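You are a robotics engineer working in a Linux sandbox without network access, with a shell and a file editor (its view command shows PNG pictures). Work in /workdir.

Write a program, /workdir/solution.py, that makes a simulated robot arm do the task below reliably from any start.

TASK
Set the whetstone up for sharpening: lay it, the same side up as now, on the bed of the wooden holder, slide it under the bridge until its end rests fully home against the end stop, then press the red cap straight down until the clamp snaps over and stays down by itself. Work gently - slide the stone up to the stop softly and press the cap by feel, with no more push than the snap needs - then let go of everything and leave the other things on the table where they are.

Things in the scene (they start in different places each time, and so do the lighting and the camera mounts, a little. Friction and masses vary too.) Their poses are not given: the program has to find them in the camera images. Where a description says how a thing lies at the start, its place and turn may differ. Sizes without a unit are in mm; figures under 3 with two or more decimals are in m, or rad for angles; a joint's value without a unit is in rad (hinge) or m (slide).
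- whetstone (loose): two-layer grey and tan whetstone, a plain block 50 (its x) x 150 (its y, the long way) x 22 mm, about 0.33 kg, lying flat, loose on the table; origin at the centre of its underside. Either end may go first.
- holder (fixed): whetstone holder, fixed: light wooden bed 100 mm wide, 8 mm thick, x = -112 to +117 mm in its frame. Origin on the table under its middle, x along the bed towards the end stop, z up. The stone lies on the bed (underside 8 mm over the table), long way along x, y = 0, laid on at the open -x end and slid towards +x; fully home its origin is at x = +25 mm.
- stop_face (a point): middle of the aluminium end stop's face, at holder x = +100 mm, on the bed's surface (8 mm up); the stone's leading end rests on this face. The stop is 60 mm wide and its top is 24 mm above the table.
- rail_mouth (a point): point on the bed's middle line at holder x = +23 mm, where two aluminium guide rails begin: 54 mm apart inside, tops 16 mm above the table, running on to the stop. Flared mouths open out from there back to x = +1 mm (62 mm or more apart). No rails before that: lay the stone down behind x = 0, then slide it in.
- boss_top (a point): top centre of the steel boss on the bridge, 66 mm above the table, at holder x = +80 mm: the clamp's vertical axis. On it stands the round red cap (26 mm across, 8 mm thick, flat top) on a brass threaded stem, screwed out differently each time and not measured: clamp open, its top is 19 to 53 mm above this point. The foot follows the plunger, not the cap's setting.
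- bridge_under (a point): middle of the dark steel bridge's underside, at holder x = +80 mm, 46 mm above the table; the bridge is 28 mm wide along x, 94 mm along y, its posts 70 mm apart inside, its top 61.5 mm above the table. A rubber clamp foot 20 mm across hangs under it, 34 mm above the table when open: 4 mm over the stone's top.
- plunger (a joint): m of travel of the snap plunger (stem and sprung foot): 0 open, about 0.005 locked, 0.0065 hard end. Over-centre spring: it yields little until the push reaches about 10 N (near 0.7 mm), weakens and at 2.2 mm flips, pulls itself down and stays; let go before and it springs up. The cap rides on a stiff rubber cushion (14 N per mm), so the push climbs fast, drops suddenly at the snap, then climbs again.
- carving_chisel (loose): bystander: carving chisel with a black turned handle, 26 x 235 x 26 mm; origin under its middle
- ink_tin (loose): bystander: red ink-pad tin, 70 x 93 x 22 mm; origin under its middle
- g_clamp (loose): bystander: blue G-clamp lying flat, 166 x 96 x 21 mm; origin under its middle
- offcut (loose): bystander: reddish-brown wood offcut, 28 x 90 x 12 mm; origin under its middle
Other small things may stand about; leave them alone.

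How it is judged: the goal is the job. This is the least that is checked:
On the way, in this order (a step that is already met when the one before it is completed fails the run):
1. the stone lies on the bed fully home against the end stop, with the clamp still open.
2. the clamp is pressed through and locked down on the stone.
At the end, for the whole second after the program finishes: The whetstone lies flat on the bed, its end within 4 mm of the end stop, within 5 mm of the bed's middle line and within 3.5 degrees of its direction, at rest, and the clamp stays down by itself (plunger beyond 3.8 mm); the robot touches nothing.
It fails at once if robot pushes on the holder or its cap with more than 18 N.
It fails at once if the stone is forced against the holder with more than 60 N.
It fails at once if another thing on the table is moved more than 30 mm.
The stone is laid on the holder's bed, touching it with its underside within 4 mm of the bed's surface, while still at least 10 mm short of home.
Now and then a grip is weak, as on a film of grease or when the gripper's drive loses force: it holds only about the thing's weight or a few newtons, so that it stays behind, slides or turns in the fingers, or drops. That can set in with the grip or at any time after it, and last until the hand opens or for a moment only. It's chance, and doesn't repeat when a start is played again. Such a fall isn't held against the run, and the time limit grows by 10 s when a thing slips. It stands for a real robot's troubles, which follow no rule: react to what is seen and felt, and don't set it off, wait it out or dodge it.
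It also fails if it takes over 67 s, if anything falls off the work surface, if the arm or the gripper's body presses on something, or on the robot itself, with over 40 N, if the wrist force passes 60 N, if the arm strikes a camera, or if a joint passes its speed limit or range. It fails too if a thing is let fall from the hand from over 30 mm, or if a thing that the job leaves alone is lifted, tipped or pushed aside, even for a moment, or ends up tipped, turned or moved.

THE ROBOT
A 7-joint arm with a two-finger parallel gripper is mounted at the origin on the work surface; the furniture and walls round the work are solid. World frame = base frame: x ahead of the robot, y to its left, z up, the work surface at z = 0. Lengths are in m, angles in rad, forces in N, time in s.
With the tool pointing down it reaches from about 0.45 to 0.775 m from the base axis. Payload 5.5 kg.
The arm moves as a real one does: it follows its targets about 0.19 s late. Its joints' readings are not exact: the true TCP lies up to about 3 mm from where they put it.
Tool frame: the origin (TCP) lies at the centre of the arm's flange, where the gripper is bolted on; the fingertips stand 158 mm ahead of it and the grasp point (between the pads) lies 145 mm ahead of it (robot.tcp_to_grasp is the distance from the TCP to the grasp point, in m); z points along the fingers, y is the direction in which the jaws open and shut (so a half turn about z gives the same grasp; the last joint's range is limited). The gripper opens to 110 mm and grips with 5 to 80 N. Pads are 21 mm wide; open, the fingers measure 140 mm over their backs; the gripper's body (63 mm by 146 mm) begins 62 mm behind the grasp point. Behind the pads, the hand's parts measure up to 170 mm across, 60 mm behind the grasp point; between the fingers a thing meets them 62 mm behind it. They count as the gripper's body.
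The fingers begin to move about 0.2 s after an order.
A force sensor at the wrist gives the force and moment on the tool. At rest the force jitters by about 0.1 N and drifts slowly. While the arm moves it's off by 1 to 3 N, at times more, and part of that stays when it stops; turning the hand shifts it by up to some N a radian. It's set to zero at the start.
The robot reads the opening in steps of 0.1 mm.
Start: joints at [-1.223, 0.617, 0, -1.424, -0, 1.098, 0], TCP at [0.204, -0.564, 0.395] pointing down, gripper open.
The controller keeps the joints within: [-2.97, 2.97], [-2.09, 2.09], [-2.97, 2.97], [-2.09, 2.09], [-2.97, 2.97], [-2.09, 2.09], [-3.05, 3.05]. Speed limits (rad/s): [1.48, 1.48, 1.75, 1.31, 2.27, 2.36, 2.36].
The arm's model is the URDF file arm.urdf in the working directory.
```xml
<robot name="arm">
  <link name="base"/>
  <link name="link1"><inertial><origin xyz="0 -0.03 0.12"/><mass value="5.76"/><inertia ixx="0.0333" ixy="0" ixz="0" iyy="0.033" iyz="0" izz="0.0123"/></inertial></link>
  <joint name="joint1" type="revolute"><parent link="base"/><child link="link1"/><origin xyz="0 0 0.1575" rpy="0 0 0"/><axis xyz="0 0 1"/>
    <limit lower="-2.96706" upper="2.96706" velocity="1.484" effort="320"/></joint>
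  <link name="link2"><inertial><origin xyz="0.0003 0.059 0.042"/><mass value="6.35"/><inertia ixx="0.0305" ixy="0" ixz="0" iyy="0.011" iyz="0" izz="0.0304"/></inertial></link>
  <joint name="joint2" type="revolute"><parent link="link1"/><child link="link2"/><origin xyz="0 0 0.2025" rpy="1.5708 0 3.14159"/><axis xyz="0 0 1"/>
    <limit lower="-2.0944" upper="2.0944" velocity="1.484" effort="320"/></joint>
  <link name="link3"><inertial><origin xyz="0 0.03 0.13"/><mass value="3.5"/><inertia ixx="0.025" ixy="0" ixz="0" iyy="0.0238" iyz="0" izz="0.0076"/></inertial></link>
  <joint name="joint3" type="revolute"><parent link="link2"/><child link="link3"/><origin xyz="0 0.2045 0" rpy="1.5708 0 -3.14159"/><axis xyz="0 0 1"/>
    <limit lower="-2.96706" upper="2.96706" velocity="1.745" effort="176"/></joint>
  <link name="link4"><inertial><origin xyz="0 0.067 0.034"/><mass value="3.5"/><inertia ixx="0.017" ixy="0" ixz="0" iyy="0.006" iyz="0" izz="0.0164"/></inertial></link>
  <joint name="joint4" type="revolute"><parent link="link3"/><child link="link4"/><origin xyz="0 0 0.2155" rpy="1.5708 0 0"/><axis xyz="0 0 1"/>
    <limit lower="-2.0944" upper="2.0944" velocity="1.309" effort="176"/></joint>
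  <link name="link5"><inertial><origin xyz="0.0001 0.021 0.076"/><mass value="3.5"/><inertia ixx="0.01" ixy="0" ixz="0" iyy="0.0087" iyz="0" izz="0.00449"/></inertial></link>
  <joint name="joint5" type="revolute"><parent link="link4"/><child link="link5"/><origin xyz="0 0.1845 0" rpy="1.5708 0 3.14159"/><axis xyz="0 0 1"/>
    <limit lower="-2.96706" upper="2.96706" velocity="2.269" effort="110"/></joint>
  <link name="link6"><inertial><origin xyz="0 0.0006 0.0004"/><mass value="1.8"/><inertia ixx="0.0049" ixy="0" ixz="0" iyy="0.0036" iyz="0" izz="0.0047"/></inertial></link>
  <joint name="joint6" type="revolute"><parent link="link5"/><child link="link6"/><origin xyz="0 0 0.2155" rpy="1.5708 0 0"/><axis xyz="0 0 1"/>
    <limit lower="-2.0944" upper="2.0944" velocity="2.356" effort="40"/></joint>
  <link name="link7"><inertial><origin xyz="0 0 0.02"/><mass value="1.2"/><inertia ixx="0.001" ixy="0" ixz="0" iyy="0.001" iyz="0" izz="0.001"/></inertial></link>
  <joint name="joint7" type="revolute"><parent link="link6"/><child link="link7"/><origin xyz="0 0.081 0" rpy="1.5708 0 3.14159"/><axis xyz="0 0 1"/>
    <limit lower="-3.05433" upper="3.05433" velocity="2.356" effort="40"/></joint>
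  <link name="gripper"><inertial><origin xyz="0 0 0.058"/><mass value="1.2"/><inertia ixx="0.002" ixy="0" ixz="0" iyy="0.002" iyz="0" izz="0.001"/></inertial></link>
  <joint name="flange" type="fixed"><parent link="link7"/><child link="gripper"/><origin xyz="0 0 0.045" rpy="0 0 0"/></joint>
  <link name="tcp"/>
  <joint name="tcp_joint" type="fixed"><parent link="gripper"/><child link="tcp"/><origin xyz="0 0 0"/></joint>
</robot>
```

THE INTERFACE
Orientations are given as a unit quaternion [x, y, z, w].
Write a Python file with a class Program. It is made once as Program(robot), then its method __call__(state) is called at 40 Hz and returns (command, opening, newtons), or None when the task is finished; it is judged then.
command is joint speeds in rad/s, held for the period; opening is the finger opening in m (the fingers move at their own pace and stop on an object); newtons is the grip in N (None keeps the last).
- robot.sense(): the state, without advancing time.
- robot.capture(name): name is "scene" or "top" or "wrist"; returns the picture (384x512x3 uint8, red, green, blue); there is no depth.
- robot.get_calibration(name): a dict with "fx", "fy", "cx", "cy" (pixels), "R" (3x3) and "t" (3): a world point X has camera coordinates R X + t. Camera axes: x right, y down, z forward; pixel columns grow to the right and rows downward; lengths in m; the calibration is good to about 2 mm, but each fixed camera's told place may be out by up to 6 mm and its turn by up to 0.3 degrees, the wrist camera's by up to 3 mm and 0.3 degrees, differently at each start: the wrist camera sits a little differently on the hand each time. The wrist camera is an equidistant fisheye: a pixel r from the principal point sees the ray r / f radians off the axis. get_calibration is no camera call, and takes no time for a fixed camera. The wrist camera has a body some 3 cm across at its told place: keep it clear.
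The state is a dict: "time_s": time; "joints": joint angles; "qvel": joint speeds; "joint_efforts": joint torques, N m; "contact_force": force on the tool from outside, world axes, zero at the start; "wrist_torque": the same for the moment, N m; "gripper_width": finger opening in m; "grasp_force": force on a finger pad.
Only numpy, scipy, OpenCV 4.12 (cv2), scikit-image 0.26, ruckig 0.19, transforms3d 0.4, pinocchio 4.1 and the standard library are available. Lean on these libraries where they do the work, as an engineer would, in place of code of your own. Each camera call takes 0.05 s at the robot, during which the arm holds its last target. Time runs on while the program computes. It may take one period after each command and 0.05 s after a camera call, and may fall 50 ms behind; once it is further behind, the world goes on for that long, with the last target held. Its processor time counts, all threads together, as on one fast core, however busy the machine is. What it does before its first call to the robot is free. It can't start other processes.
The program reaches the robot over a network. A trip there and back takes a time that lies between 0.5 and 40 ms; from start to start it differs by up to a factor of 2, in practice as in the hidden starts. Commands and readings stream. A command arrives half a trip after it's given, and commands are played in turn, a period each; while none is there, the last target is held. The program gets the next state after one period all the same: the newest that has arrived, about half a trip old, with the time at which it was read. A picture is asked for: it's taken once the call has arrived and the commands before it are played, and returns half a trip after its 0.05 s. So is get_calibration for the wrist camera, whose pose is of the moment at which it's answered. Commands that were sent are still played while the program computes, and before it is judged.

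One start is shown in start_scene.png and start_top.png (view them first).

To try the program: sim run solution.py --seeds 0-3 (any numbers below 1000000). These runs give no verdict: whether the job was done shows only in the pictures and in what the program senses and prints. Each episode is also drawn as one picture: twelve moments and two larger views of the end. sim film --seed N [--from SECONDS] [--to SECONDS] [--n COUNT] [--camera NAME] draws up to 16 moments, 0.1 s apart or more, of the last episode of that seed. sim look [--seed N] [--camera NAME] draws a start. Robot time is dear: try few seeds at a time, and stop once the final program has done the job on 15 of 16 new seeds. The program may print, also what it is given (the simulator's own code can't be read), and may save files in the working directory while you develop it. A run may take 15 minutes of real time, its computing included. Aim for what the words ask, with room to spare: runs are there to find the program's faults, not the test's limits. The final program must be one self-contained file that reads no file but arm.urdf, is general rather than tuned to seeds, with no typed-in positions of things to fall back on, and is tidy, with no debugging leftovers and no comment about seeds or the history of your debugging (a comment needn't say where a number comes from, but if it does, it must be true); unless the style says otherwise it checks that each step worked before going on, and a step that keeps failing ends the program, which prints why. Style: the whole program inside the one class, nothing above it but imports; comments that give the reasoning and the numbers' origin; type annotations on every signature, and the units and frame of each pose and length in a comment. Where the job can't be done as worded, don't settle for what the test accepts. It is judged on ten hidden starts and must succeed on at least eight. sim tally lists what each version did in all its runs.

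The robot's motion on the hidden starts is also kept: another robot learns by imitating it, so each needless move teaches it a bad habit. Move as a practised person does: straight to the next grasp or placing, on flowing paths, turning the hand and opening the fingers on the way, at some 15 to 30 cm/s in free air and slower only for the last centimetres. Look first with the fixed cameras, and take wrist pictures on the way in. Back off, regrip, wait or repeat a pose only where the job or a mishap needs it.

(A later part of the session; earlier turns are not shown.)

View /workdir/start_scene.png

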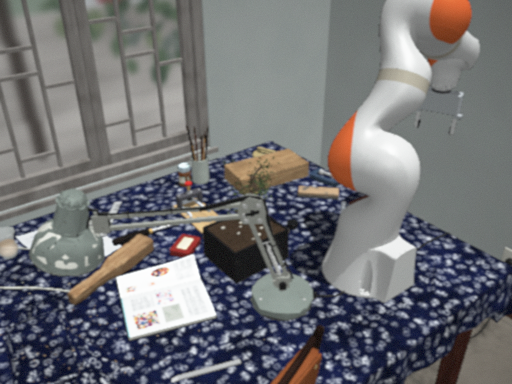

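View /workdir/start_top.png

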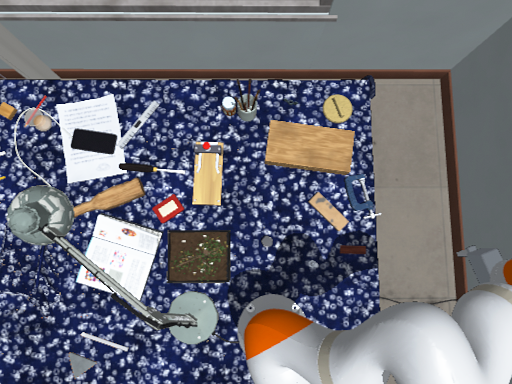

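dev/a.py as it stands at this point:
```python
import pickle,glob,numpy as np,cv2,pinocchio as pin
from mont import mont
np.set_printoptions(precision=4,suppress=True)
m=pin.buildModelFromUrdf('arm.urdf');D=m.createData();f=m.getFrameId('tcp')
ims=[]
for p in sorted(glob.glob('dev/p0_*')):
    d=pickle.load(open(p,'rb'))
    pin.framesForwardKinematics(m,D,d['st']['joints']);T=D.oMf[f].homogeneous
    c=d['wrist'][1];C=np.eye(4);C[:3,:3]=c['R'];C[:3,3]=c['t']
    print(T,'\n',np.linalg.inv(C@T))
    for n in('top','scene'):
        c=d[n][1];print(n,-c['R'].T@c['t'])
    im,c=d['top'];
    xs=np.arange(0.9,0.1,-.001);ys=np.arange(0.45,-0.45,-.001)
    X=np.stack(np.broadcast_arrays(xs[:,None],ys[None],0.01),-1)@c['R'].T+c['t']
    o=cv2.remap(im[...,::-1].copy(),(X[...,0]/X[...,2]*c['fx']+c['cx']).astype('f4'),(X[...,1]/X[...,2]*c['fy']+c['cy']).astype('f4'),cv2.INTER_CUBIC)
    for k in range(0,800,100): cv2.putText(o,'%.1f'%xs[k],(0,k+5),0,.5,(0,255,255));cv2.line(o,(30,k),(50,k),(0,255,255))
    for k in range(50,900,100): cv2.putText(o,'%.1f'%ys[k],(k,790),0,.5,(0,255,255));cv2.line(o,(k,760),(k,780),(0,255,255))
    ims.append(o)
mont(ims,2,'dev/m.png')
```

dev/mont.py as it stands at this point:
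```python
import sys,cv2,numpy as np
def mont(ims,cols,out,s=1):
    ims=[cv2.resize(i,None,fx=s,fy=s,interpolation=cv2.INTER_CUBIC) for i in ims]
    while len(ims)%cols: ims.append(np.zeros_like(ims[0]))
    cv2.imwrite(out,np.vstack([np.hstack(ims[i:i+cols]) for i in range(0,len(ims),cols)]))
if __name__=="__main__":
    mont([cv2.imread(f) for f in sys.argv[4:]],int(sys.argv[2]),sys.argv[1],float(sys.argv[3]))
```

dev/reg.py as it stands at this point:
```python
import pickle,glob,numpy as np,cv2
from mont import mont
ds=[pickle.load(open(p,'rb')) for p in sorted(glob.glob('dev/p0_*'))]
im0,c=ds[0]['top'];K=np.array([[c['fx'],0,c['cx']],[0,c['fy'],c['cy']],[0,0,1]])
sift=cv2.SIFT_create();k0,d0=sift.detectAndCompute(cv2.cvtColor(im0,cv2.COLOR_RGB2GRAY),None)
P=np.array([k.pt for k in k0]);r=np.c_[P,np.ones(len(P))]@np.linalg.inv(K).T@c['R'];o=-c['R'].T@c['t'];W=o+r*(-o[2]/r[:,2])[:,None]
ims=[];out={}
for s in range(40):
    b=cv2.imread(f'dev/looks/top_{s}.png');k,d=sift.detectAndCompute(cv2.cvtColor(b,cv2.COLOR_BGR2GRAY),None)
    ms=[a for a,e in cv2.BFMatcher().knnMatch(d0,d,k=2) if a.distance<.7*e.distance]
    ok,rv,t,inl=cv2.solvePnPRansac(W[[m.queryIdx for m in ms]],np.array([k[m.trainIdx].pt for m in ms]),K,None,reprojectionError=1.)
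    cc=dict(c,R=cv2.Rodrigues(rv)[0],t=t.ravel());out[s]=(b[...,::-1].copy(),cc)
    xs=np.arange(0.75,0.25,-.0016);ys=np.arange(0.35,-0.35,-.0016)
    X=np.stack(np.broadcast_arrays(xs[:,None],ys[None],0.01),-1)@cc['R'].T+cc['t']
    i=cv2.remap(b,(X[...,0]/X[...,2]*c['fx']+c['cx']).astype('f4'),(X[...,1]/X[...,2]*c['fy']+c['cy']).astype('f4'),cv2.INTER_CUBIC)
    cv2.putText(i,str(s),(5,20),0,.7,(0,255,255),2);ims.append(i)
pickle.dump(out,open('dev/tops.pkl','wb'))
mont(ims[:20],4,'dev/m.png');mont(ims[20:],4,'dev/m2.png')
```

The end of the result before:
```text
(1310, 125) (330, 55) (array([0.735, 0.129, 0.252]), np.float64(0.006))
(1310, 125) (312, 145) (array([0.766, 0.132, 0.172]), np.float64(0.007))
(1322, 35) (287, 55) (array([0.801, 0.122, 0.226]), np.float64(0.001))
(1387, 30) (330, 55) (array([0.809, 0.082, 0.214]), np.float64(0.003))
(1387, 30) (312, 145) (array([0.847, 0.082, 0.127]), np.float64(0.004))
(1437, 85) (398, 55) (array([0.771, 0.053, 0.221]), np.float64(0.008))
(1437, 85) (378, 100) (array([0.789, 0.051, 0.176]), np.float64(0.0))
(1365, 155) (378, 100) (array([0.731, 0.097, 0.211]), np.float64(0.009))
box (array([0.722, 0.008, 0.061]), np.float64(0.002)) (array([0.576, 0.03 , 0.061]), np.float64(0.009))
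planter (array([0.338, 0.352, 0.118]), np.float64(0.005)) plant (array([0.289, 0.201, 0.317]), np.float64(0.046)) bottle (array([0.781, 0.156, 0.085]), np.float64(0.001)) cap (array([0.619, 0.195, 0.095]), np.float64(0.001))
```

```bash
cd /workdir; cat > solution.py <<'E'
from __future__ import annotations

from collections.abc import Callable, Generator
from typing import Any

import cv2
import numpy as np
import pinocchio as pin
import ruckig
from scipy.ndimage import gaussian_filter1d
from scipy.optimize import least_squares
from transforms3d.euler import euler2mat


class Program:
    """Lay the whetstone on its holder, slide it home and snap the clamp down.

    Units are m, rad, N and s throughout. Frames, all with z up:
      world   the robot's base, z = 0 on the table;
      hand    origin midway between the fingertips, x towards the wrist camera, y along the jaws;
      stone   origin under its middle, x the long way, towards the end that goes first;
      holder  origin on the table under its middle, x along the bed towards the end stop.
    A pose is (x, y, z, heading) or (x, y, z, heading, pitch), in the world unless said otherwise.

    The job is one generator that yields once per control period. It moves the hand by adding
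    smooth strokes to a plan; strokes that overlap in time add up, which rounds the corners.
    """

    # Robot, from its description.
    DT = 0.025                  # s, control period
    LAG = 0.19                  # s, by which the arm follows its targets
    FINGER_LENGTH = 0.158       # m, flange to fingertips
    MIN_RADIUS = 0.413          # m from the base axis; the elbow's limit is met at 0.412 (URDF)
    MAX_RADIUS = 0.775          # m from the base axis

    # Stone and holder, from the task's description.
    STONE = np.array([0.150, 0.050, 0.022])     # m, length, width, thickness
    BED_REAR, BED_FRONT = -0.112, 0.117         # m, holder x
    BED_WIDTH, BED_TOP = 0.100, 0.008           # m
    STOP_X, CLAMP_X = 0.100, 0.080              # m, holder x
    CAP_RADIUS, CAP_THICKNESS = 0.013, 0.008    # m
    CAP_TOPS = (0.085, 0.119)                   # m over the table, lowest and highest setting

    # Choices.
    GRIP = 20.0             # N; ample for 3.3 N of stone, yet a jam slips before the 60 N limit
    OPENING = 0.074         # m; 12 mm of play on each side of the stone
    TIP_HEIGHT = 0.0125     # m, fingertips over the stone's underside: 4.5 mm over the rails
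    CARRY_HEIGHT = 0.035    # m, stone's underside: over the rails and the flat things about
    LAST_HAND_X = 0.0295    # m, holder x; at 0.0355 the gripper's body would meet a high cap
    FAST = 0.27             # m/s, in free air
    CREEP = 0.0025          # m/s into a contact; the arm was measured at some 60 N per mm
    ATTEMPTS = 4

    class Mishap(Exception):
        """A step did not work, but is worth another try."""

    class Failure(Exception):
        """The job cannot be finished."""

    class View:
        """One picture with its camera's pose (4x4, camera to world)."""

        def __init__(self, rgb: np.ndarray, lens: dict[str, Any], camera: np.ndarray,
                     fisheye: bool) -> None:
            self.camera, self.fisheye = camera, fisheye
            self.focal = np.array([lens["fx"], lens["fy"]])
            self.centre = np.array([lens["cx"], lens["cy"]])
            # Colour ratios, so that shadows drop out; the offset calms the noise of dark pixels.
            red, green, blue = cv2.split(np.log(rgb.astype(np.float32) + 10))
            self.redness = red - green
            self.warmth = red - blue
            # The weight 0.75 made lit and shaded patches of one surface equal in sample pictures:
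            # the bed comes out near 0.3, the stone near 0.15, metal near 0, the cloth below 0.
            self.yellowness = green - blue - 0.75 * self.redness

        def project(self, points: np.ndarray) -> np.ndarray:
            """Pixels of world points."""
            local = (points - self.camera[:3, 3]) @ self.camera[:3, :3]
            off_axis = np.hypot(local[..., :1], local[..., 1:2]) + 1e-12
            depth = local[..., 2:]
            scale = np.arctan2(off_axis, depth) / off_axis if self.fisheye else 1 / depth
            return local[..., :2] * scale * self.focal + self.centre

        def rays(self, pixels: np.ndarray) -> np.ndarray:
            """World directions of fisheye pixels."""
            plane = (pixels - self.centre) / self.focal
            angle = np.linalg.norm(plane, axis=1, keepdims=True)
            return np.hstack([plane * np.sinc(angle / np.pi), np.cos(angle)]) @ self.camera[:3, :3].T

        def sample(self, channel: np.ndarray, points: np.ndarray) -> np.ndarray:
            """A channel's values at a 2-D array of world points; NaN outside the picture."""
            pixels = self.project(points).astype(np.float32)
            return cv2.remap(channel, pixels, None, cv2.INTER_LINEAR, borderValue=np.nan)

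        def hide(self, frame: np.ndarray, low: tuple[float, ...], high: tuple[float, ...]) -> None:
            """Mark as unknown what a box covers (corners `low` and `high`, m, in `frame`)."""
            corners = np.stack(np.meshgrid(*zip(low, high)), -1).reshape(-1, 3)
            pixels = self.project(Program._apply(frame, corners)).round().astype(np.int32)
            cv2.fillConvexPoly(self.yellowness, cv2.convexHull(pixels), np.nan)

    def __init__(self, robot: Any) -> None:
        cv2.setNumThreads(1)
        self.robot = robot
        self.model = pin.buildModelFromUrdf("arm.urdf")
        self.data = self.model.createData()
        self.tcp = self.model.getFrameId("tcp")
        self.stone_edges, self.holder_edges = self._edge_models()

        self.state: dict[str, Any] = {}
        self.joints = np.zeros(7)               # rad, joint targets
        self.target = np.zeros(4)               # hand pose that the joint targets stand for
        self.plan = np.zeros((0, 4))            # steps of that pose in the coming periods
        self.opening, self.grip = self.OPENING, self.GRIP
        self.forces: list[np.ndarray] = []      # N, world axes, one reading per period

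        self.lens: dict[str, Any] = {}          # wrist camera's calibration
        self.mount = np.eye(4)                  # wrist camera to hand frame
        self.stone = np.zeros(5)                # pose where it was last seen lying
        self.in_hand = np.zeros(5)              # pose of the gripped stone in the hand frame
        self.stone_shade: float | None = None   # its yellowness, learned in the first close look
        self.holder = np.zeros(5)               # pose
        self.obstacles = np.zeros((0, 3))       # m, outlines of other things, holder frame
        self.job = self._job()

    def __call__(self, state: dict[str, Any]) -> tuple[np.ndarray, float, float] | None:
        self.state = state
        self.forces.append(np.array(state["contact_force"]))
        try:
            next(self.job)
        except StopIteration:
            return None
        if len(self.plan):
            self.target = self.target + self.plan[0]
            self.plan = self.plan[1:]
        speeds = (self._inverse_kinematics(self.target) - self.joints) / self.DT
        speeds /= max(1.0, np.max(np.abs(speeds) / (0.9 * self.model.velocityLimit)))
        self.joints = self.joints + speeds * self.DT
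        return speeds, self.opening, self.grip

    # ------------------------------------------------------------------ the job

    def _job(self) -> Generator[None]:
        self.joints = np.array(self.state["joints"])
        self.target = self._pose(self._hand(self.joints))[:4]
        try:
            self._survey()
            cap = yield from self._bring_stone_home()
            yield from self._lock_clamp(cap)
            print("Done: the stone is home and the clamp is locked.")
        except self.Failure as failure:
            print(f"Giving up: {failure}.")
        self._stroke_to_height(max(self._goal()[2] + 0.05, 0.10), 0.15)
        yield from self._follow()
        yield from self._wait(self.LAG)

    def _bring_stone_home(self) -> Generator[None, None, np.ndarray]:
        """Pick, lay, slide and release, starting over after a mishap; returns the cap's top."""
        for attempt in range(self.ATTEMPTS):
            try:
                if attempt:
                    yield from self._find_stone_again()
                yield from self._pick()
                if not self._on_track():
                    yield from self._carry()
                    yield from self._lay(first_grasp=attempt == 0)
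                yield from self._slide()
                return (yield from self._release())
            except self.Mishap as mishap:
                print(f"{self.state['time_s']:.1f} s: {mishap}.")
                yield from self._let_go()
        raise self.Failure(f"the stone is not home after {self.ATTEMPTS} tries")

    def _pick(self) -> Generator[None]:
        """Swing over the stone, correct the aim by a wrist picture on the way down, and grip."""
        self._choose_leading_end()
        shift = self._shift_to(self.stone)
        across = self._stroke(shift, self.FAST, self._least_bow(shift))
        # Sinking outlasts the swing, so the picture is taken from some 12 cm, with all of the
        # stone in view, and the hand flows on into the last descent.
        self._stroke_to_height(0.075 + self.stone[2], 0.15, end=across + 14)
        yield from self._follow(across)
        self._refine_stone(self._look())
        if not self.MIN_RADIUS - 0.008 < np.hypot(*self.stone[:2]) < self.MAX_RADIUS:
            raise self.Failure("the stone lies out of the arm's reach")
        self._stroke(self._shift_to(self.stone), 0.1)
        self._stroke_to_height(self.stone[2] + self.TIP_HEIGHT, 0.12)
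        free = self._force(8)
        yield from self._follow(check=lambda: self._check_force(free, 10.0, "the fingers"))

        # Closing at 0.1 m/s centres the stone between the pads without a knock.
        self.grip = self.GRIP
        for _ in range(round(1.2 / self.DT)):
            self.opening = max(self.opening - 0.1 * self.DT, self.STONE[1] - 0.015)
            yield
            if self._holding() and self.state["grasp_force"] > 0.7 * self.GRIP:
                self.in_hand = np.array([0.0, 0.0, -self.TIP_HEIGHT, 0.0, self.stone[4]])
                return
        raise self.Mishap("the fingers did not get a firm hold of the stone")

    def _carry(self) -> Generator[None]:
        """Lift the stone and take it, turning, to over the open end of the bed."""
        free = self._force(4)
        lift = self._stroke_to_height(self.CARRY_HEIGHT + self.TIP_HEIGHT, 0.15)
        shift = self._shift_to(self._hand_pose_for(self._laying_x()))
        self._stroke(shift, self.FAST, self._clear_bend(shift), start=round(0.55 * lift))

        def check() -> None:
            self._check_held()
            self._check_force(free, 14.0, "the carried stone")

        yield from self._follow(check=check)

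    def _lay(self, first_grasp: bool) -> Generator[None]:
        """Line the stone up by a wrist picture and lower it until the bed takes its weight."""
        view = self._look()
        seen = self._refine_in_hand(view)
        self._refine_holder(view)
        self._stroke(self._shift_to(self._hand_pose_for(self._laying_x())), 0.1)

        # A stone lifted flat off the table meets the bed 8 mm higher, to within a millimetre.
        # One that has sagged or tilted is lowered in a light grip, so the bed can right it.
        sag = -self.TIP_HEIGHT - self.in_hand[2] + self.STONE[0] / 2 * abs(np.sin(self.in_hand[4]))
        seated = self.BED_TOP + self.TIP_HEIGHT
        if seen and first_grasp and sag < 0.003:
            self._stroke_to_height(seated + 0.0015, 0.08)
            yield from self._follow(len(self.plan) - 2, self._check_held)
            touched = yield from self._touch_down(self.CREEP, 2.0, seated - 0.004)
        else:
            if seen:
                self._stroke_to_height(min(seated + max(sag, 0) + 0.004, self.target[2]), 0.08)
            yield from self._follow(check=self._check_held)
            self.grip = 0.4 * self.GRIP
            touched = yield from self._touch_down(2 * self.CREEP, 5.0, seated - 0.004)
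            self.grip = self.GRIP
        if not touched:
            raise self.Mishap("the stone did not come to rest on the bed")

    def _slide(self) -> Generator[None]:
        """Slide the stone along the bed, yielding to the rails, until the end stop is felt."""
        view = self._look()
        # Tilted by 0.035 rad, the leading end would use up two thirds of the 4 mm under the foot;
        # gripped 2 mm too deep, the fingertips would come near the rails.
        if (not self._refine_in_hand(view) or abs(self.in_hand[4]) > 0.035
                or self.target[2] < self.BED_TOP + self.TIP_HEIGHT - 0.002):
            raise self.Mishap("the stone sits badly in the fingers")
        self._refine_holder(view)
        along, sideways = self._frame(self.holder)[:3, :2].T
        home = self.STOP_X - self.STONE[0] / 2       # holder x of the stone's middle
        here = self._in_holder(self._goal())[0] + self.in_hand[0]
        shift = self._shift_to(self._hand_pose_for(here))
        lining_up = self._stroke(shift, 0.03)
        # The pictures place the stop to about a millimetre; the last 2.5 mm are crept.
        travel = min(home - 0.0025, self.LAST_HAND_X + self.in_hand[0]) - here
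        self._stroke(np.r_[along * max(travel, 0.0), 0.0], 0.06,
                     start=lining_up if np.linalg.norm(shift) > 0.003 else 0)

        pushes = []
        while self._in_holder(self._goal())[0] < self.LAST_HAND_X or len(self.plan):
            self._check_held()
            force = self._force(2) - self.unloaded
            pushes.append(-force @ along)
            creeping = len(self.plan) < 3
            # The stop shows as a steep rise over the friction of a moment ago.
            if creeping and pushes[-1] > np.median(pushes[-16:]) + 4.0:
                self.plan = self.plan[:0]
                self.target[:3] -= along * self.CREEP * self.LAG
                return
            if pushes[-1] > 15.0:
                raise self.Mishap("the stone jammed on its way in")
            # The bed is to bear the stone's weight and no more. Against 60 N/mm the vertical gain
            # settles in about 0.3 s, which is as fast as the arm's lag allows.
            rise = np.clip(6e-5 * force[2], -0.0005, 0.002)
            side = force @ sideways
            give = np.clip(5e-4 * (side - np.clip(side, -1.5, 1.5)), -0.004, 0.004)
            self.target[:3] += (along * self.CREEP * creeping + sideways * give
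                                + [0.0, 0.0, rise]) * self.DT
            yield
        raise self.Mishap("the end stop was not felt")

    def _release(self) -> Generator[None, None, np.ndarray]:
        """Open the fingers; meanwhile see that the stone is home, and measure the cap."""
        self.opening = self.STONE[1] + 0.016
        yield from self._wait(0.15)
        view = self._look()
        self._refine_holder(view)
        if not self._seen_home(view):
            raise self.Mishap("there is a gap between the stone and the end stop")
        cap = self._locate_cap(view)
        yield from self._await_open()
        return cap

    def _lock_clamp(self, cap: np.ndarray) -> Generator[None]:
        """Arc up and over to the cap's top centre (world), shutting the fingers, and press it."""
        rise = self._stroke_to_height(cap[2] + 0.016, 0.2)
        # Started this late, the stroke across brings the fingers to the cap once they are over it.
        across = self._stroke(self._shift_to(np.r_[cap, self.target[3]]), 0.15, start=rise - 16)
        self._stroke_to_height(cap[2] + 0.005, 0.06, end=across + 8)
        while self.target[2] < self.BED_TOP + self.STONE[2] + 0.012:
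            yield
        self.opening = 0.001
        yield from self._follow(len(self.plan) - 2)

        for _ in range(self.ATTEMPTS):
            try:
                yield from self._press(cap[2])
                return
            except self.Mishap as mishap:
                print(f"{self.state['time_s']:.1f} s: {mishap}.")
                self._stroke_to_height(cap[2] + 0.006, 0.06)
                yield from self._follow()
                yield from self._wait(self.LAG)
        raise self.Failure("the clamp does not lock")

    def _press(self, cap_top: float) -> Generator[None]:
        """Push straight down until the cap runs away from the fingers (`cap_top`: world z)."""
        free = self._force(6)[2]
        touch, peak = None, 0.0     # world z of the first touch; greatest push so far
        while self.target[2] > cap_top - 0.012:
            push = self._force(1)[2] - free
            height = self._hand(self.state["joints"])[2, 3]
            peak = max(peak, push)
            if touch is None and push > 2.5:
                touch = height
            # An unlocked plunger would follow the fingers with its spring's force. No force with
            # the fingers beyond the 2.2 mm flip means that it is down by itself.
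            if peak > 5.0 and push < 1.5 and touch - height > 0.0024:
                return
            # The snap needs about 10 N, and the holder may be pushed with 18 N.
            if push > 14.0:
                self.target[2] = height + 0.001
                raise self.Mishap("the cap does not yield")
            self.target[2] -= (0.006 if touch is None else 0.003) * self.DT
            yield
        raise self.Mishap("no snap was felt")

    # ------------------------------------------------------------------ contact and recovery

    def _force(self, periods: int) -> np.ndarray:
        """Mean force on the hand over the last periods (N, world axes)."""
        return np.mean(self.forces[-periods:], axis=0)

    def _holding(self) -> bool:
        return abs(self.state["gripper_width"] - self.STONE[1]) < 0.004

    def _check_held(self) -> None:
        if not self._holding():
            self.stone = self._pose(self._hand(self.state["joints"]))
            raise self.Mishap("the stone slipped out of the fingers")

    def _check_force(self, free: np.ndarray, limit: float, what: str) -> None:
        if np.linalg.norm(self._force(2) - free) > limit:
            raise self.Mishap(f"{what} met something")

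    def _touch_down(self, speed: float, force: float, lowest: float) -> Generator[None, None, bool]:
        """Lower the held stone until `force` bears it up, at most to fingertip height `lowest`."""
        start = len(self.forces)
        while self.target[2] > lowest and self._holding():
            hanging = np.median(self.forces[max(start - 6, len(self.forces) - 80):], axis=0)
            if self._force(1)[2] - hanging[2] > force:
                # Taking back the target's lead over the arm stops the push from building up.
                self.plan = self.plan[:0]
                self.target[2] = self._hand(self.state["joints"])[2, 3]
                self.unloaded = hanging + [0.0, 0.0, 2.5]
                return True
            self.target[2] -= speed * self.DT
            yield
        self._check_held()
        return False

    def _let_go(self) -> Generator[None]:
        """After a mishap: stop, set the stone down if it is still in the air, and open."""
        pressing = np.linalg.norm(self._force(2)) > 10.0
        if pressing:
            self.plan = self.plan[:0]
            self.target = self.target + self._shift_to(self._pose(self._hand(self.state["joints"])))
            self.target[2] = self._hand(self.state["joints"])[2, 3]
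        elif len(self.plan):
            self.plan = self.plan[0] * np.linspace(1, 0, 8)[:, None]
        yield from self._follow()
        if self._holding():
            if self.target[2] > self.BED_TOP + self.TIP_HEIGHT + 0.01:
                self.grip = 0.4 * self.GRIP
                try:
                    yield from self._touch_down(0.012, 5.0, self.TIP_HEIGHT)
                except self.Mishap:
                    pass
            self.stone = self._pose(self._hand(self.state["joints"]))
        self.opening = self.OPENING
        yield from self._await_open()

    def _await_open(self) -> Generator[None]:
        for _ in range(round(1.5 / self.DT)):
            if self.state["gripper_width"] > self.STONE[1] + 0.008:
                return
            yield
        raise self.Failure("the fingers do not open")

    def _find_stone_again(self) -> Generator[None]:
        """Rise over the place where the stone was last known to be and search a wrist picture."""
        for height in (0.11, 0.19):
            rise = self._stroke_to_height(height, 0.2)
            self._stroke(self._shift_to(np.r_[self.stone[:3], self._goal()[3]]), 0.2, start=rise // 2)
            yield from self._follow()
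            view = self._look()
            self._hide_bridge(view)
            found = self._search_stone(view, height, np.radians(np.arange(-90, 90, 4)))
            if found is not None:
                self.stone = found
                return
        raise self.Failure("the stone is not to be seen")

    # ------------------------------------------------------------------ planning

    def _choose_leading_end(self) -> None:
        """Point the stone's x towards the end that costs the wrist the least turning."""
        def wrist(pose: np.ndarray) -> float:
            return self._wrap(pose[3] - np.arctan2(pose[1], pose[0]))

        def turning(pose: np.ndarray) -> float:
            return abs(wrist(pose) - wrist(self.target)) + abs(wrist(self.holder) - wrist(pose))

        reversed_stone = self.stone * [1, 1, 1, 1, -1] + [0, 0, 0, np.pi, 0]
        self.stone = min(self.stone, reversed_stone, key=turning)

    def _on_track(self) -> bool:
        """Whether the stone already lies on the bed so that it can be slid in."""
        x, y, z, heading, pitch = self._in_holder(self.stone)
        under_bridge = x + self.STONE[0] / 2 > self.CLAMP_X - 0.02
        in_line = abs(y) < 0.005 and abs(heading) < 0.06 and x > self.BED_REAR + 0.015
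        return in_line and (under_bridge or (z < self.BED_TOP + 0.003 and abs(pitch) < 0.035))

    def _laying_x(self) -> float:
        """Holder x for the stone's middle when it is laid down.

        The leading end belongs behind the rails' mouths, at x < 0, and the stone then overhangs
        the bed by 4 cm. Where something stands that close behind the bed, the stone goes forward
        into the mouths, only as far as is needed to keep 5 mm from it.
        """
        x, y, _ = self.obstacles.T
        behind = x[(np.abs(y) < self.STONE[1] / 2 + 0.02) & (x < self.BED_REAR)]
        rear_end = np.max(behind + self.RIM + 0.005, initial=-self.STONE[0] - 0.003)
        return min(rear_end, self.BED_REAR) + self.STONE[0] / 2

    RIM = 0.009     # m; a thing may reach this far beyond its coloured part, as the planter does

    def _hand_pose_for(self, stone_x: float) -> np.ndarray:
        """Hand pose that puts the gripped stone's middle on the bed's line at holder `stone_x`."""
        place = self._apply(self._frame(self.holder), np.array([stone_x - self.in_hand[0], 0, 0]))
        return np.r_[place, self.holder[3]]

    def _path(self, shift: np.ndarray, bend: np.ndarray) -> np.ndarray:
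        """Hand poses along a stroke from the present goal."""
        s = np.linspace(0, 1, 21)[:, None]
        return self._goal() + s * shift + 4 * s * (1 - s) * bend

    def _bows(self, shift: np.ndarray) -> list[np.ndarray]:
        """Bends away from the base, smallest first, with which a stroke stays within reach."""
        middle = self._goal()[:2] + shift[:2] / 2
        bows = [np.r_[middle / np.linalg.norm(middle) * size, 0, 0]
                for size in np.arange(0, 0.065, 0.01)]
        return [bow for bow in bows if np.hypot(*self._path(shift, bow)[1:-1, :2].T).min()
                > self.MIN_RADIUS] or bows[-1:]

    def _least_bow(self, shift: np.ndarray) -> np.ndarray:
        return self._bows(shift)[0]

    def _clearances(self, path: np.ndarray) -> np.ndarray:
        """Gap (m) from the carried stone to the nearest obstacle, for each hand pose."""
        points = self._apply(self._frame(self.holder), self.obstacles)
        points = points[np.linalg.norm(points[:, :2] - path[len(path) // 2, :2], axis=1) < 0.36]
        offsets = points[:, 0] + 1j * points[:, 1] - (path[:, :1] + 1j * path[:, 1:2])
        local = offsets * np.exp(-1j * path[:, 3:])
        gaps = np.maximum(np.abs(local.real) - self.STONE[0] / 2,
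                          np.abs(local.imag) - self.STONE[1] / 2)
        return np.min(gaps, axis=1, initial=1.0) - self.RIM

    def _clear_bend(self, shift: np.ndarray) -> np.ndarray:
        """The slightest bow, with the turn made early or late, that gives the stone 15 mm of room."""
        def cost(bend: np.ndarray) -> float:
            shortfall = np.maximum(0.015 - self._clearances(self._path(shift, bend)), 0)
            return np.sum(shortfall ** 2) + 0.01 * np.sum((bend * [1, 1, 1, 0.03]) ** 2)

        return min((bow + [0, 0, 0, early * shift[3]] for bow in self._bows(shift)
                    for early in (0.0, -0.2, 0.2)), key=cost)

    # ------------------------------------------------------------------ motion

    def _goal(self) -> np.ndarray:
        """Hand pose at the end of the plan."""
        return self.target + self.plan.sum(axis=0)

    def _shift_to(self, pose: np.ndarray) -> np.ndarray:
        """Level shift and turn from the goal to a pose, kept outside the arm's inner limit."""
        goal = self._goal()
        place = pose[:2] * max(1.0, self.MIN_RADIUS / np.hypot(*pose[:2]))
        # Headings are unwrapped about the direction from the base, the middle of the wrist's range.
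        outward = np.arctan2(place[1], place[0])
        return np.r_[place - goal[:2], 0.0, outward + self._wrap(pose[3] - outward) - goal[3]]

    def _stroke(self, shift: np.ndarray, speed: float, bend: np.ndarray | float = 0.0,
                start: int = 0, end: int = 0) -> int:
        """Add a jerk-limited change of the hand pose to the plan, offset by `bend` at its middle.

        It begins `start` periods from now, or later so as to last until `end`. Returns the number
        of periods from now to its end.
        """
        before = self._goal()
        swing = np.arctan2(before[1] + shift[1], before[0] + shift[0]) - np.arctan2(before[1], before[0])
        # Counting the wrist's turn at 0.18 m/rad keeps it to 1.5 rad/s on a fast stroke.
        length = max(np.linalg.norm(shift[:3]), 0.18 * abs(shift[3] - swing), 1e-5)
        limits = ruckig.InputParameter(1)
        limits.current_position, limits.target_position = [0.0], [length]
        limits.max_velocity, limits.max_acceleration, limits.max_jerk = [speed], [0.8], [3.5]
        profile = ruckig.Trajectory(1)
        ruckig.Ruckig(1).calculate(limits, profile)
        count = int(np.ceil(profile.duration / self.DT))
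        s = np.array([profile.at_time(t)[0] for t in np.linspace(0, profile.duration, count + 1)]) / length
        start = max(start, end - count, 0)
        self.plan = np.pad(self.plan, ((0, max(start + count - len(self.plan), 0)), (0, 0)))
        self.plan[start:start + count] += np.diff(s * shift + 4 * s * (1 - s) * bend, axis=0)
        return start + count

    def _stroke_to_height(self, height: float, speed: float, end: int = 0) -> int:
        return self._stroke(np.array([0, 0, height - self._goal()[2], 0]), speed, end=end)

    def _follow(self, periods: int | None = None,
                check: Callable[[], None] | None = None) -> Generator[None]:
        """Play the plan, or its first `periods`, calling `check` each period."""
        for _ in range(len(self.plan) if periods is None else periods):
            if check:
                check()
            yield

    def _wait(self, seconds: float) -> Generator[None]:
        yield from self._follow(round(seconds / self.DT))

    def _hand(self, joints: np.ndarray) -> np.ndarray:
        """Hand frame (4x4, to world) for joint angles."""
        pin.framesForwardKinematics(self.model, self.data, np.asarray(joints))
        tool_to_hand = np.diag([-1.0, 1.0, -1.0, 1.0])
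        tool_to_hand[2, 3] = self.FINGER_LENGTH
        return self.data.oMf[self.tcp].homogeneous @ tool_to_hand

    def _inverse_kinematics(self, pose: np.ndarray) -> np.ndarray:
        """Joint angles for a hand pose, by Newton steps; joint 3 is held, to keep the elbow up."""
        wanted, joints, moved = self._frame(pose), self.joints.copy(), [0, 1, 3, 4, 5, 6]
        for _ in range(2):
            hand = self._hand(joints)
            flange_error = ((wanted - hand) @ [0, 0, self.FINGER_LENGTH, 1])[:3]
            error = np.r_[flange_error, pin.log3(wanted[:3, :3] @ hand[:3, :3].T)]
            jacobian = pin.computeFrameJacobian(self.model, self.data, joints, self.tcp,
                                                pin.LOCAL_WORLD_ALIGNED)
            joints[moved] += np.linalg.solve(jacobian[:, moved], error)
        limit = self.model.upperPositionLimit - 0.006
        return np.clip(joints, -limit, limit)

    # ------------------------------------------------------------------ vision

    def _survey(self) -> None:
        """Find the stone, the holder and their neighbours in the overhead picture."""
        self.lens = self.robot.get_calibration("wrist")
        self.mount = np.linalg.inv(self._hand(self.joints)) @ self._camera(self.lens)
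        lens = self.robot.get_calibration("top")
        for _ in range(self.ATTEMPTS):
            view = self.View(self.robot.capture("top"), lens, self._camera(lens), fisheye=False)
            # Wood and stone are warm, the cloth and its white flowers are not; other thresholds
            # allow for a tinted light.
            if any(self._read_overhead(view, warmth) for warmth in (0.15, 0.25, 0.07, 0.35)):
                return
        raise self.Failure("the overhead picture does not show both the stone and the holder")

    def _read_overhead(self, view: View, warmth: float) -> bool:
        """Tell the warm patches within the arm's reach apart by their sizes."""
        cell = 0.002
        xs, ys = np.arange(0.2, 0.9, cell), np.arange(-0.7, 0.7, cell)
        grid = np.stack(np.broadcast_arrays(xs, ys[:, None], 0.015), -1)
        warm = (view.sample(view.warmth, grid) > warmth).astype(np.uint8)
        warm = cv2.morphologyEx(warm, cv2.MORPH_OPEN, np.ones((3, 3), np.uint8))
        outlines = [grid[c[:, 0, 1], c[:, 0, 0]] for c in
                    cv2.findContours(warm, cv2.RETR_EXTERNAL, cv2.CHAIN_APPROX_NONE)[0] if len(c) > 40]
        stones, holders = [], []
        for outline in outlines:
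            middle, (length, width), degrees = cv2.minAreaRect(outline[:, :2].astype(np.float32))
            if length < width:
                length, width, degrees = width, length, degrees + 90
            stones.append((abs(length - self.STONE[0]) + 2 * abs(width - self.STONE[1]),
                           np.r_[middle, 0, np.radians(degrees), 0]))
            # The bridge may cut the bed's patch short, so the holder is measured from its open
            # end, and known by the red cap at the other.
            if abs(width - self.BED_WIDTH) < 0.012 and 0.15 < length < 0.25:
                for heading in np.radians([degrees, degrees + 180]):
                    forward = np.array([np.cos(heading), np.sin(heading)])
                    origin = middle - forward * (length / 2 + self.BED_REAR)
                    cap = np.r_[origin + forward * self.CLAMP_X, np.mean(self.CAP_TOPS)]
                    holders.append((view.sample(view.redness, cap[None, None]).item(),
                                    np.r_[origin, 0, heading, 0]))
        misfit, stone = min(stones, key=lambda entry: entry[0], default=(np.inf, None))
        redness, holder = max(holders, key=lambda entry: entry[0], default=(0.0, None))
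        if not (misfit < 0.02 and redness > 0.55):
            return False
        self.stone, self.holder = stone, holder

        points = np.vstack(outlines)[::2]
        on_stone = np.abs(self._apply(np.linalg.inv(self._frame(stone)), points))
        points = self._apply(np.linalg.inv(self._frame(holder)), points)
        own = (np.all(on_stone[:, :2] < self.STONE[:2] / 2 + 0.005, axis=1)
               | np.all(np.abs(points[:, :2]) < [self.BED_FRONT + 0.008, 0.06], axis=1))
        bridge = [[self.CLAMP_X - 0.014, y, 0.0] for y in np.linspace(-0.047, 0.047, 10)]
        self.obstacles = np.vstack([points[~own], bridge])
        return True

    def _look(self) -> View:
        """A wrist picture with the hand's own parts blanked out."""
        rgb = self.robot.capture("wrist")
        self.state = self.robot.sense()
        # The picture is taken at the start of the call's 0.05 s, this reading at its end.
        hand = self._hand(self.state["joints"] - 0.05 * np.asarray(self.state["qvel"]))
        view = self.View(rgb, self.lens, hand @ self.mount, fisheye=True)
        # The gripper's grey body fills the bottom rows and serves as the white balance. Cutting
        # off below grey wipes out the cloth's pattern.
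        view.yellowness = np.maximum(view.yellowness - np.median(view.yellowness[-25:, ::4]), 0)
        gap = self.state["gripper_width"] / 2
        for side in (-1, 1):
            view.hide(hand, (-0.014, side * (gap - 0.003), -0.003), (0.014, side * (gap + 0.02), 0.08))
        view.hide(hand, (-0.035, -0.085, 0.072), (0.035, 0.085, 0.12))
        return view

    def _hide_bridge(self, view: View) -> None:
        """Blank out the bridge and the cap at any of its heights (holder frame, 2 mm to spare)."""
        frame = self._frame(self.holder)
        view.hide(frame, (self.CLAMP_X - 0.016, -0.049, 0.044), (self.CLAMP_X + 0.016, 0.049, 0.063))
        reach = self.CAP_RADIUS + 0.002
        view.hide(frame, (self.CLAMP_X - reach, -reach, 0.063),
                  (self.CLAMP_X + reach, reach, self.CAP_TOPS[1]))

    def _patch(self, view: View, pose: np.ndarray, xs: np.ndarray, ys: np.ndarray,
               z: float) -> np.ndarray:
        """Yellowness on a grid (m, in the frame of `pose`): columns along x, rows along y."""
        grid = np.stack(np.broadcast_arrays(xs, ys[:, None], z), -1)
        return view.sample(view.yellowness, self._apply(self._frame(pose), grid))

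    def _search_stone(self, view: View, reach: float, turns: np.ndarray) -> np.ndarray | None:
        """Best stone-sized, stone-coloured rectangle within `reach` and `turns` of its last pose."""
        cell = 0.002
        span = np.arange(-round(reach / cell) - 45, round(reach / cell) + 46) * cell
        guess = np.r_[self.stone[:2], np.clip(self.stone[2], 0, self.BED_TOP), self.stone[3]]
        shade = self._patch(view, guess, span, span, self.STONE[2])
        # What is hidden counts for a little, so that the stone may reach under the bridge.
        like = np.where(np.isnan(shade), 0.3, np.abs(shade / self.stone_shade - 1) < 0.42)
        like, middle = like.astype(np.float32), len(span) // 2
        best_score, best = 0.55, None
        for turn in turns:
            turned = cv2.warpAffine(like, cv2.getRotationMatrix2D((middle, middle), np.degrees(turn), 1),
                                    like.shape)
            inner = cv2.boxFilter(turned, -1, (75, 25))
            border = (cv2.boxFilter(turned, -1, (83, 33)) * 83 * 33 - inner * 75 * 25) / (83 * 33 - 75 * 25)
            _, score, _, spot = cv2.minMaxLoc(inner - 0.5 * border)
            if score > best_score:
                offset = np.r_[(np.array(spot) - middle) * cell, 0]
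                frame = self._frame(guess + [0, 0, 0, turn])
                best_score, best = score, np.r_[self._apply(frame, offset), guess[3] + turn, 0]
        return best

    def _refine_stone(self, view: View) -> None:
        """Measure the lying stone in a wrist picture taken over it."""
        self._hide_bridge(view)
        first, before = self.stone_shade is None, self.stone
        if first:
            # The overhead camera may be 13 mm out; this strip is on the stone all the same.
            strip = self._patch(view, before, np.linspace(-0.05, 0.05, 30),
                                np.linspace(-0.008, 0.008, 5), self.STONE[2])
            self.stone_shade = max(float(np.nanmedian(strip)), 0.03)
        found = self._search_stone(view, 0.02, np.radians([-3, 0, 3]))
        if found is not None:
            found, support = self._fit(view, self.stone_edges, found, 0.006,
                                       (0.01, 0.01, 0.01, 0.1, 1e-4 if first else 0.1))
        if found is None or support < 0.5:
            if first:
                self.stone_shade = None
            raise self.Mishap("the stone is not where it was expected")
        if first:
            # The overhead camera's error is common to all it saw. The stone lies on the table,
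            # so any other height is the wrist camera's error.
            self.holder[:2] += found[:2] - before[:2]
            self.mount[2, 3] -= found[2]
            found[2] = 0.0
        else:
            x, y = self._in_holder(found)[:2]
            floor = self.BED_TOP * (self.BED_REAR < x and abs(y) < self.BED_WIDTH / 2)
            found[2] = floor if found[2] < floor + 0.003 else found[2]
        self.stone = found

    def _refine_in_hand(self, view: View) -> bool:
        """Measure how the stone sits in the fingers, and correct the camera's mount by it."""
        self._hide_bridge(view)
        hand = view.camera @ np.linalg.inv(self.mount)
        seen, support = self._fit(view, self.stone_edges, self._pose(hand @ self._frame(self.in_hand)),
                                  0.008, (0.01, 0.005, 0.01, 0.02, 0.2))
        x, y, z, heading, pitch = self._pose(np.linalg.inv(hand) @ self._frame(seen))
        if support < 0.5 or abs(y) > 0.007 or abs(heading) > 0.03:
            return False
        # The pads centre and square the stone, so any sideways offset seen is the camera's.
        self.in_hand = np.array([x, 0.0, z, 0.0, pitch])
        self.mount = (self._frame(np.array([x, 0, 0, 0]))
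                      @ np.linalg.inv(self._frame(np.array([x, y, 0, heading]))) @ self.mount)
        view.camera = hand @ self.mount
        return True

    def _refine_holder(self, view: View) -> None:
        """Measure the holder by what the gripped stone leaves in view of its bed and rails."""
        self._hide_bridge(view)
        shown = view.yellowness.copy()
        length, width, top = self.STONE / [2, 2, 1] + [0.002, 0.002, 0]
        stone = view.camera @ np.linalg.inv(self.mount) @ self._frame(self.in_hand)
        view.hide(stone, (-length, -width, 0), (length, width, top))
        found, support = self._fit(view, self.holder_edges, self.holder, 0.010,
                                   (0.008, 0.008, 0.003, 0.05, 1e-4))
        view.yellowness = shown
        if support < 0.5:
            raise self.Mishap("the holder is not where it was expected")
        self.holder = found * [1, 1, 0, 1, 0]

    def _seen_home(self, view: View) -> bool:
        """Whether stone, and not bed, shows in the slot between the bridge and the end stop."""
        slot = self._patch(view, self.holder, self.STOP_X - np.linspace(0.002, 0.0035, 4),
                           np.linspace(-0.015, 0.015, 15), self.BED_TOP + self.STONE[2])
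        bed = self._patch(view, self.holder, self.STOP_X + np.linspace(0.004, 0.012, 4),
                          np.array([-0.044, -0.041, 0.041, 0.044]), self.BED_TOP)
        return bool(np.nanmedian(slot) < (self.stone_shade + np.nanmedian(bed)) / 2)

    def _locate_cap(self, view: View) -> np.ndarray:
        """Centre of the cap's top (world), by fitting a disc to its red outline."""
        guess = self._apply(self._frame(self.holder), np.array([self.CLAMP_X, 0, np.mean(self.CAP_TOPS)]))
        spot = tuple(view.project(guess).tolist())
        outlines = cv2.findContours((view.redness > 0.6).astype(np.uint8), cv2.RETR_EXTERNAL,
                                    cv2.CHAIN_APPROX_NONE)[0]
        outline = next((c for c in outlines if cv2.pointPolygonTest(c, spot, False) > 0), None)
        if outline is None:
            raise self.Mishap("the cap is not to be seen")
        rays, eye = view.rays(outline[::4, 0]), view.camera[:3, 3]

        def misses(top: np.ndarray) -> np.ndarray:
            # A ray along the outline grazes the upper or the lower rim.
            hits = [eye + rays * (z - eye[2]) / rays[:, 2:] for z in (top[2], top[2] - self.CAP_THICKNESS)]
            return np.linalg.norm(np.array(hits)[..., :2] - top[:2], axis=2).min(axis=0) - self.CAP_RADIUS

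        top = least_squares(misses, guess, loss="soft_l1", f_scale=0.0003, x_scale=0.01).x
        if (np.linalg.norm(top[:2] - guess[:2]) > 0.005
                or not self.CAP_TOPS[0] - 0.006 < top[2] < self.CAP_TOPS[1] + 0.006):
            raise self.Mishap("the cap does not look as it should")
        return top

    def _fit(self, view: View, edges: np.ndarray, pose: np.ndarray, reach: float,
             spread: tuple[float, ...]) -> tuple[np.ndarray, float]:
        """Fit a model's edges to the steps in yellowness within `reach` (m) of them.

        `spread` says how far each part of `pose` may be out; what the picture does not show stays
        as it was. Returns the new pose and the share of the visible edges that agree with it.
        """
        points, normals, signs = edges[:, :3], edges[:, 3:6], edges[:, 6:]
        tangents, eye = np.cross([0, 0, 1], normals), view.camera[:3, 3]
        fitted, noise = pose, 0.0004        # m; about a pixel at the stone
        for span in (reach, 0.004, 0.002):
            frame = self._frame(fitted)
            offsets = np.arange(-span, span + 1e-6, 0.00025)
            probes = self._apply(frame, points[:, None] + offsets[:, None] * normals[:, None])
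            shades = view.sample(view.yellowness, probes)
            visible = np.isfinite(shades[:, np.abs(offsets) < 0.0015]).all(axis=1)
            slopes = np.nan_to_num(gaussian_filter1d(shades, 1.5, axis=1, order=1, truncate=3))
            slopes = np.where(signs == 0, np.abs(slopes), signs * slopes)
            used = np.flatnonzero(visible & (slopes.max(axis=1) > 0.008))
            if len(used) < 12:
                return pose, 0.0
            rays = probes[used, slopes[used].argmax(axis=1)] - eye

            def misses(change: np.ndarray) -> np.ndarray:
                # Distance of each step found from the plane through the camera and its edge.
                moved = self._frame(pose + change * spread)
                planes = np.cross(self._apply(moved, points[used]) - eye, tangents[used] @ moved[:3, :3].T)
                distances = np.sum(planes * rays, axis=1) / np.linalg.norm(planes, axis=1)
                return np.r_[distances / noise, change]

            result = least_squares(misses, (fitted - pose) / spread, loss="soft_l1", max_nfev=8)
            fitted = pose + result.x * spread
        return fitted, np.sum(np.abs(result.fun[:len(used)]) < 2.5) / np.sum(visible)

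    def _edge_models(self) -> tuple[np.ndarray, np.ndarray]:
        """Edge points of the stone and the holder, in their own frames (m).

        A row is a point, its outward normal, and the sign of the outward step in yellowness
        (0 for either). Each edge is given for y >= 0, with its outside on the left, and mirrored.
        """
        def mirrored(edges: list[tuple[float, ...]]) -> np.ndarray:
            rows = []
            for x0, y0, x1, y1, z, sign, spacing in edges:
                length = np.hypot(x1 - x0, y1 - y0)
                for s in np.linspace(0, 1, round(length / spacing) + 1):
                    rows.append([x0 + s * (x1 - x0), y0 + s * (y1 - y0), z,
                                 (y0 - y1) / length, (x1 - x0) / length, 0, sign])
            return np.vstack([rows, np.array(rows) * [1, -1, 1, 1, -1, 1, 1]])

        x, y, z = self.STONE / [2, 2, 1]
        stone = mirrored([(-x + 0.004, y, x - 0.004, y, z, 0, 0.003),
                          (x, y - 0.004, x, 0.002, z, 0, 0.003),
                          (-x, 0.002, -x, y - 0.004, z, 0, 0.003)])
        # The rails' outer sides and flares were measured in wrist pictures. From between the
        # rails, their outline is the upper edge outside and the lower edge inside.
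        y, z, rail_top = self.BED_WIDTH / 2, self.BED_TOP, 0.016
        holder = mirrored([(self.BED_REAR + 0.004, y, self.BED_FRONT - 0.004, y, z, -1, 0.004),
                           (self.BED_FRONT, y - 0.003, self.BED_FRONT, 0.032, z, -1, 0.002),
                           (0.004, 0.0413, 0.022, 0.0347, rail_top, 1, 0.002),
                           (0.020, 0.0281, 0.003, 0.0345, z, 1, 0.002),
                           (0.0007, 0.0368, 0.0019, 0.0406, rail_top, 1, 0.001)])
        return stone, holder

    # ------------------------------------------------------------------ geometry

    def _in_holder(self, pose: np.ndarray) -> np.ndarray:
        """A world pose in the holder's frame."""
        return self._pose(np.linalg.inv(self._frame(self.holder)) @ self._frame(pose))

    @staticmethod
    def _frame(pose: np.ndarray) -> np.ndarray:
        """4x4 transform of a pose."""
        frame = np.eye(4)
        frame[:3, :3] = euler2mat(0.0, pose[4] if len(pose) > 4 else 0.0, pose[3])
        frame[:3, 3] = pose[:3]
        return frame

    @staticmethod
    def _pose(frame: np.ndarray) -> np.ndarray:
        """Pose, with pitch, of a 4x4 transform."""
        return np.r_[frame[:3, 3], np.arctan2(frame[1, 0], frame[0, 0]), -np.arcsin(frame[2, 0])]

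    @staticmethod
    def _camera(calibration: dict[str, Any]) -> np.ndarray:
        """4x4 transform from a camera to the world."""
        return pin.SE3(np.array(calibration["R"]), np.array(calibration["t"])).inverse().homogeneous

    @staticmethod
    def _apply(frame: np.ndarray, points: np.ndarray) -> np.ndarray:
        return points @ frame[:3, :3].T + frame[:3, 3]

    @staticmethod
    def _wrap(angle: float) -> float:
        return (angle + np.pi) % (2 * np.pi) - np.pi
E
cat > dev/t_top.py <<'E'
import sys;sys.path.insert(0,'.')
import pickle,numpy as np,cv2,time
from solution import Program as P
np.set_printoptions(precision=3,suppress=True,linewidth=200)
from mont import mont
ims=[];res=[]
for s,(im,c) in pickle.load(open('dev/tops.pkl','rb')).items():
    p=P(None);t=time.process_time();v=P.View(im,c,p._camera(c),False)
    oks=[p._read_overhead(v,w) for w in(.35,.07,.25)];t=time.process_time();ok=p._read_overhead(v,.15);t=time.process_time()-t
    p.target=np.array([.204,-.564,.237,-1.223]);p._choose_leading_end();p.target=p.target+p._shift_to(p.stone)
    t2=time.process_time();sh=p._shift_to(p._hand_pose_for(p._laying_x()));b=p._clear_bend(sh);t2=time.process_time()-t2;path=p._path(sh,b)
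    print(s,ok,oks,p.stone[[0,1,3]],'r %.3f'%np.hypot(*p.stone[:2]),p.holder[[0,1,3]],'lead %.1f'%(p._laying_x()*1e3+75),'rlay %.3f'%np.hypot(*path[-1,:2]),b,'clr %.1f'%(p._clearances(path).min()*1e3),'%.0f %.0f ms'%(t*1e3,t2*1e3))
    xs=np.arange(0.75,0.25,-.0016);ys=np.arange(0.35,-0.35,-.0016)
    i=v.sample(im[...,::-1].copy(),np.stack(np.broadcast_arrays(xs[:,None],ys[None],0.015),-1))
    px=lambda X:np.c_[(.35-X[:,1])/.0016,(.75-X[:,0])/.0016].round().astype('i4')
    for q in px(p._apply(p._frame(p.holder),p.obstacles)): cv2.circle(i,tuple(q.tolist()),1,(0,0,255))
    for q in path[::4]: cv2.polylines(i,[px(p._apply(p._frame(q),np.array([[1,1,0],[1,-1,0],[-1,-1,0],[-1,1,0]])*[.075,.025,0]))],True,(0,255,0))
    cv2.putText(i,str(s),(5,20),0,.7,(0,255,255),2);ims.append(i)
mont([ims[k] for k in(0,4,8,11,12,20,24,25,27,28,33,36)],4,'dev/m.png')
E
python dev/t_top.py
```

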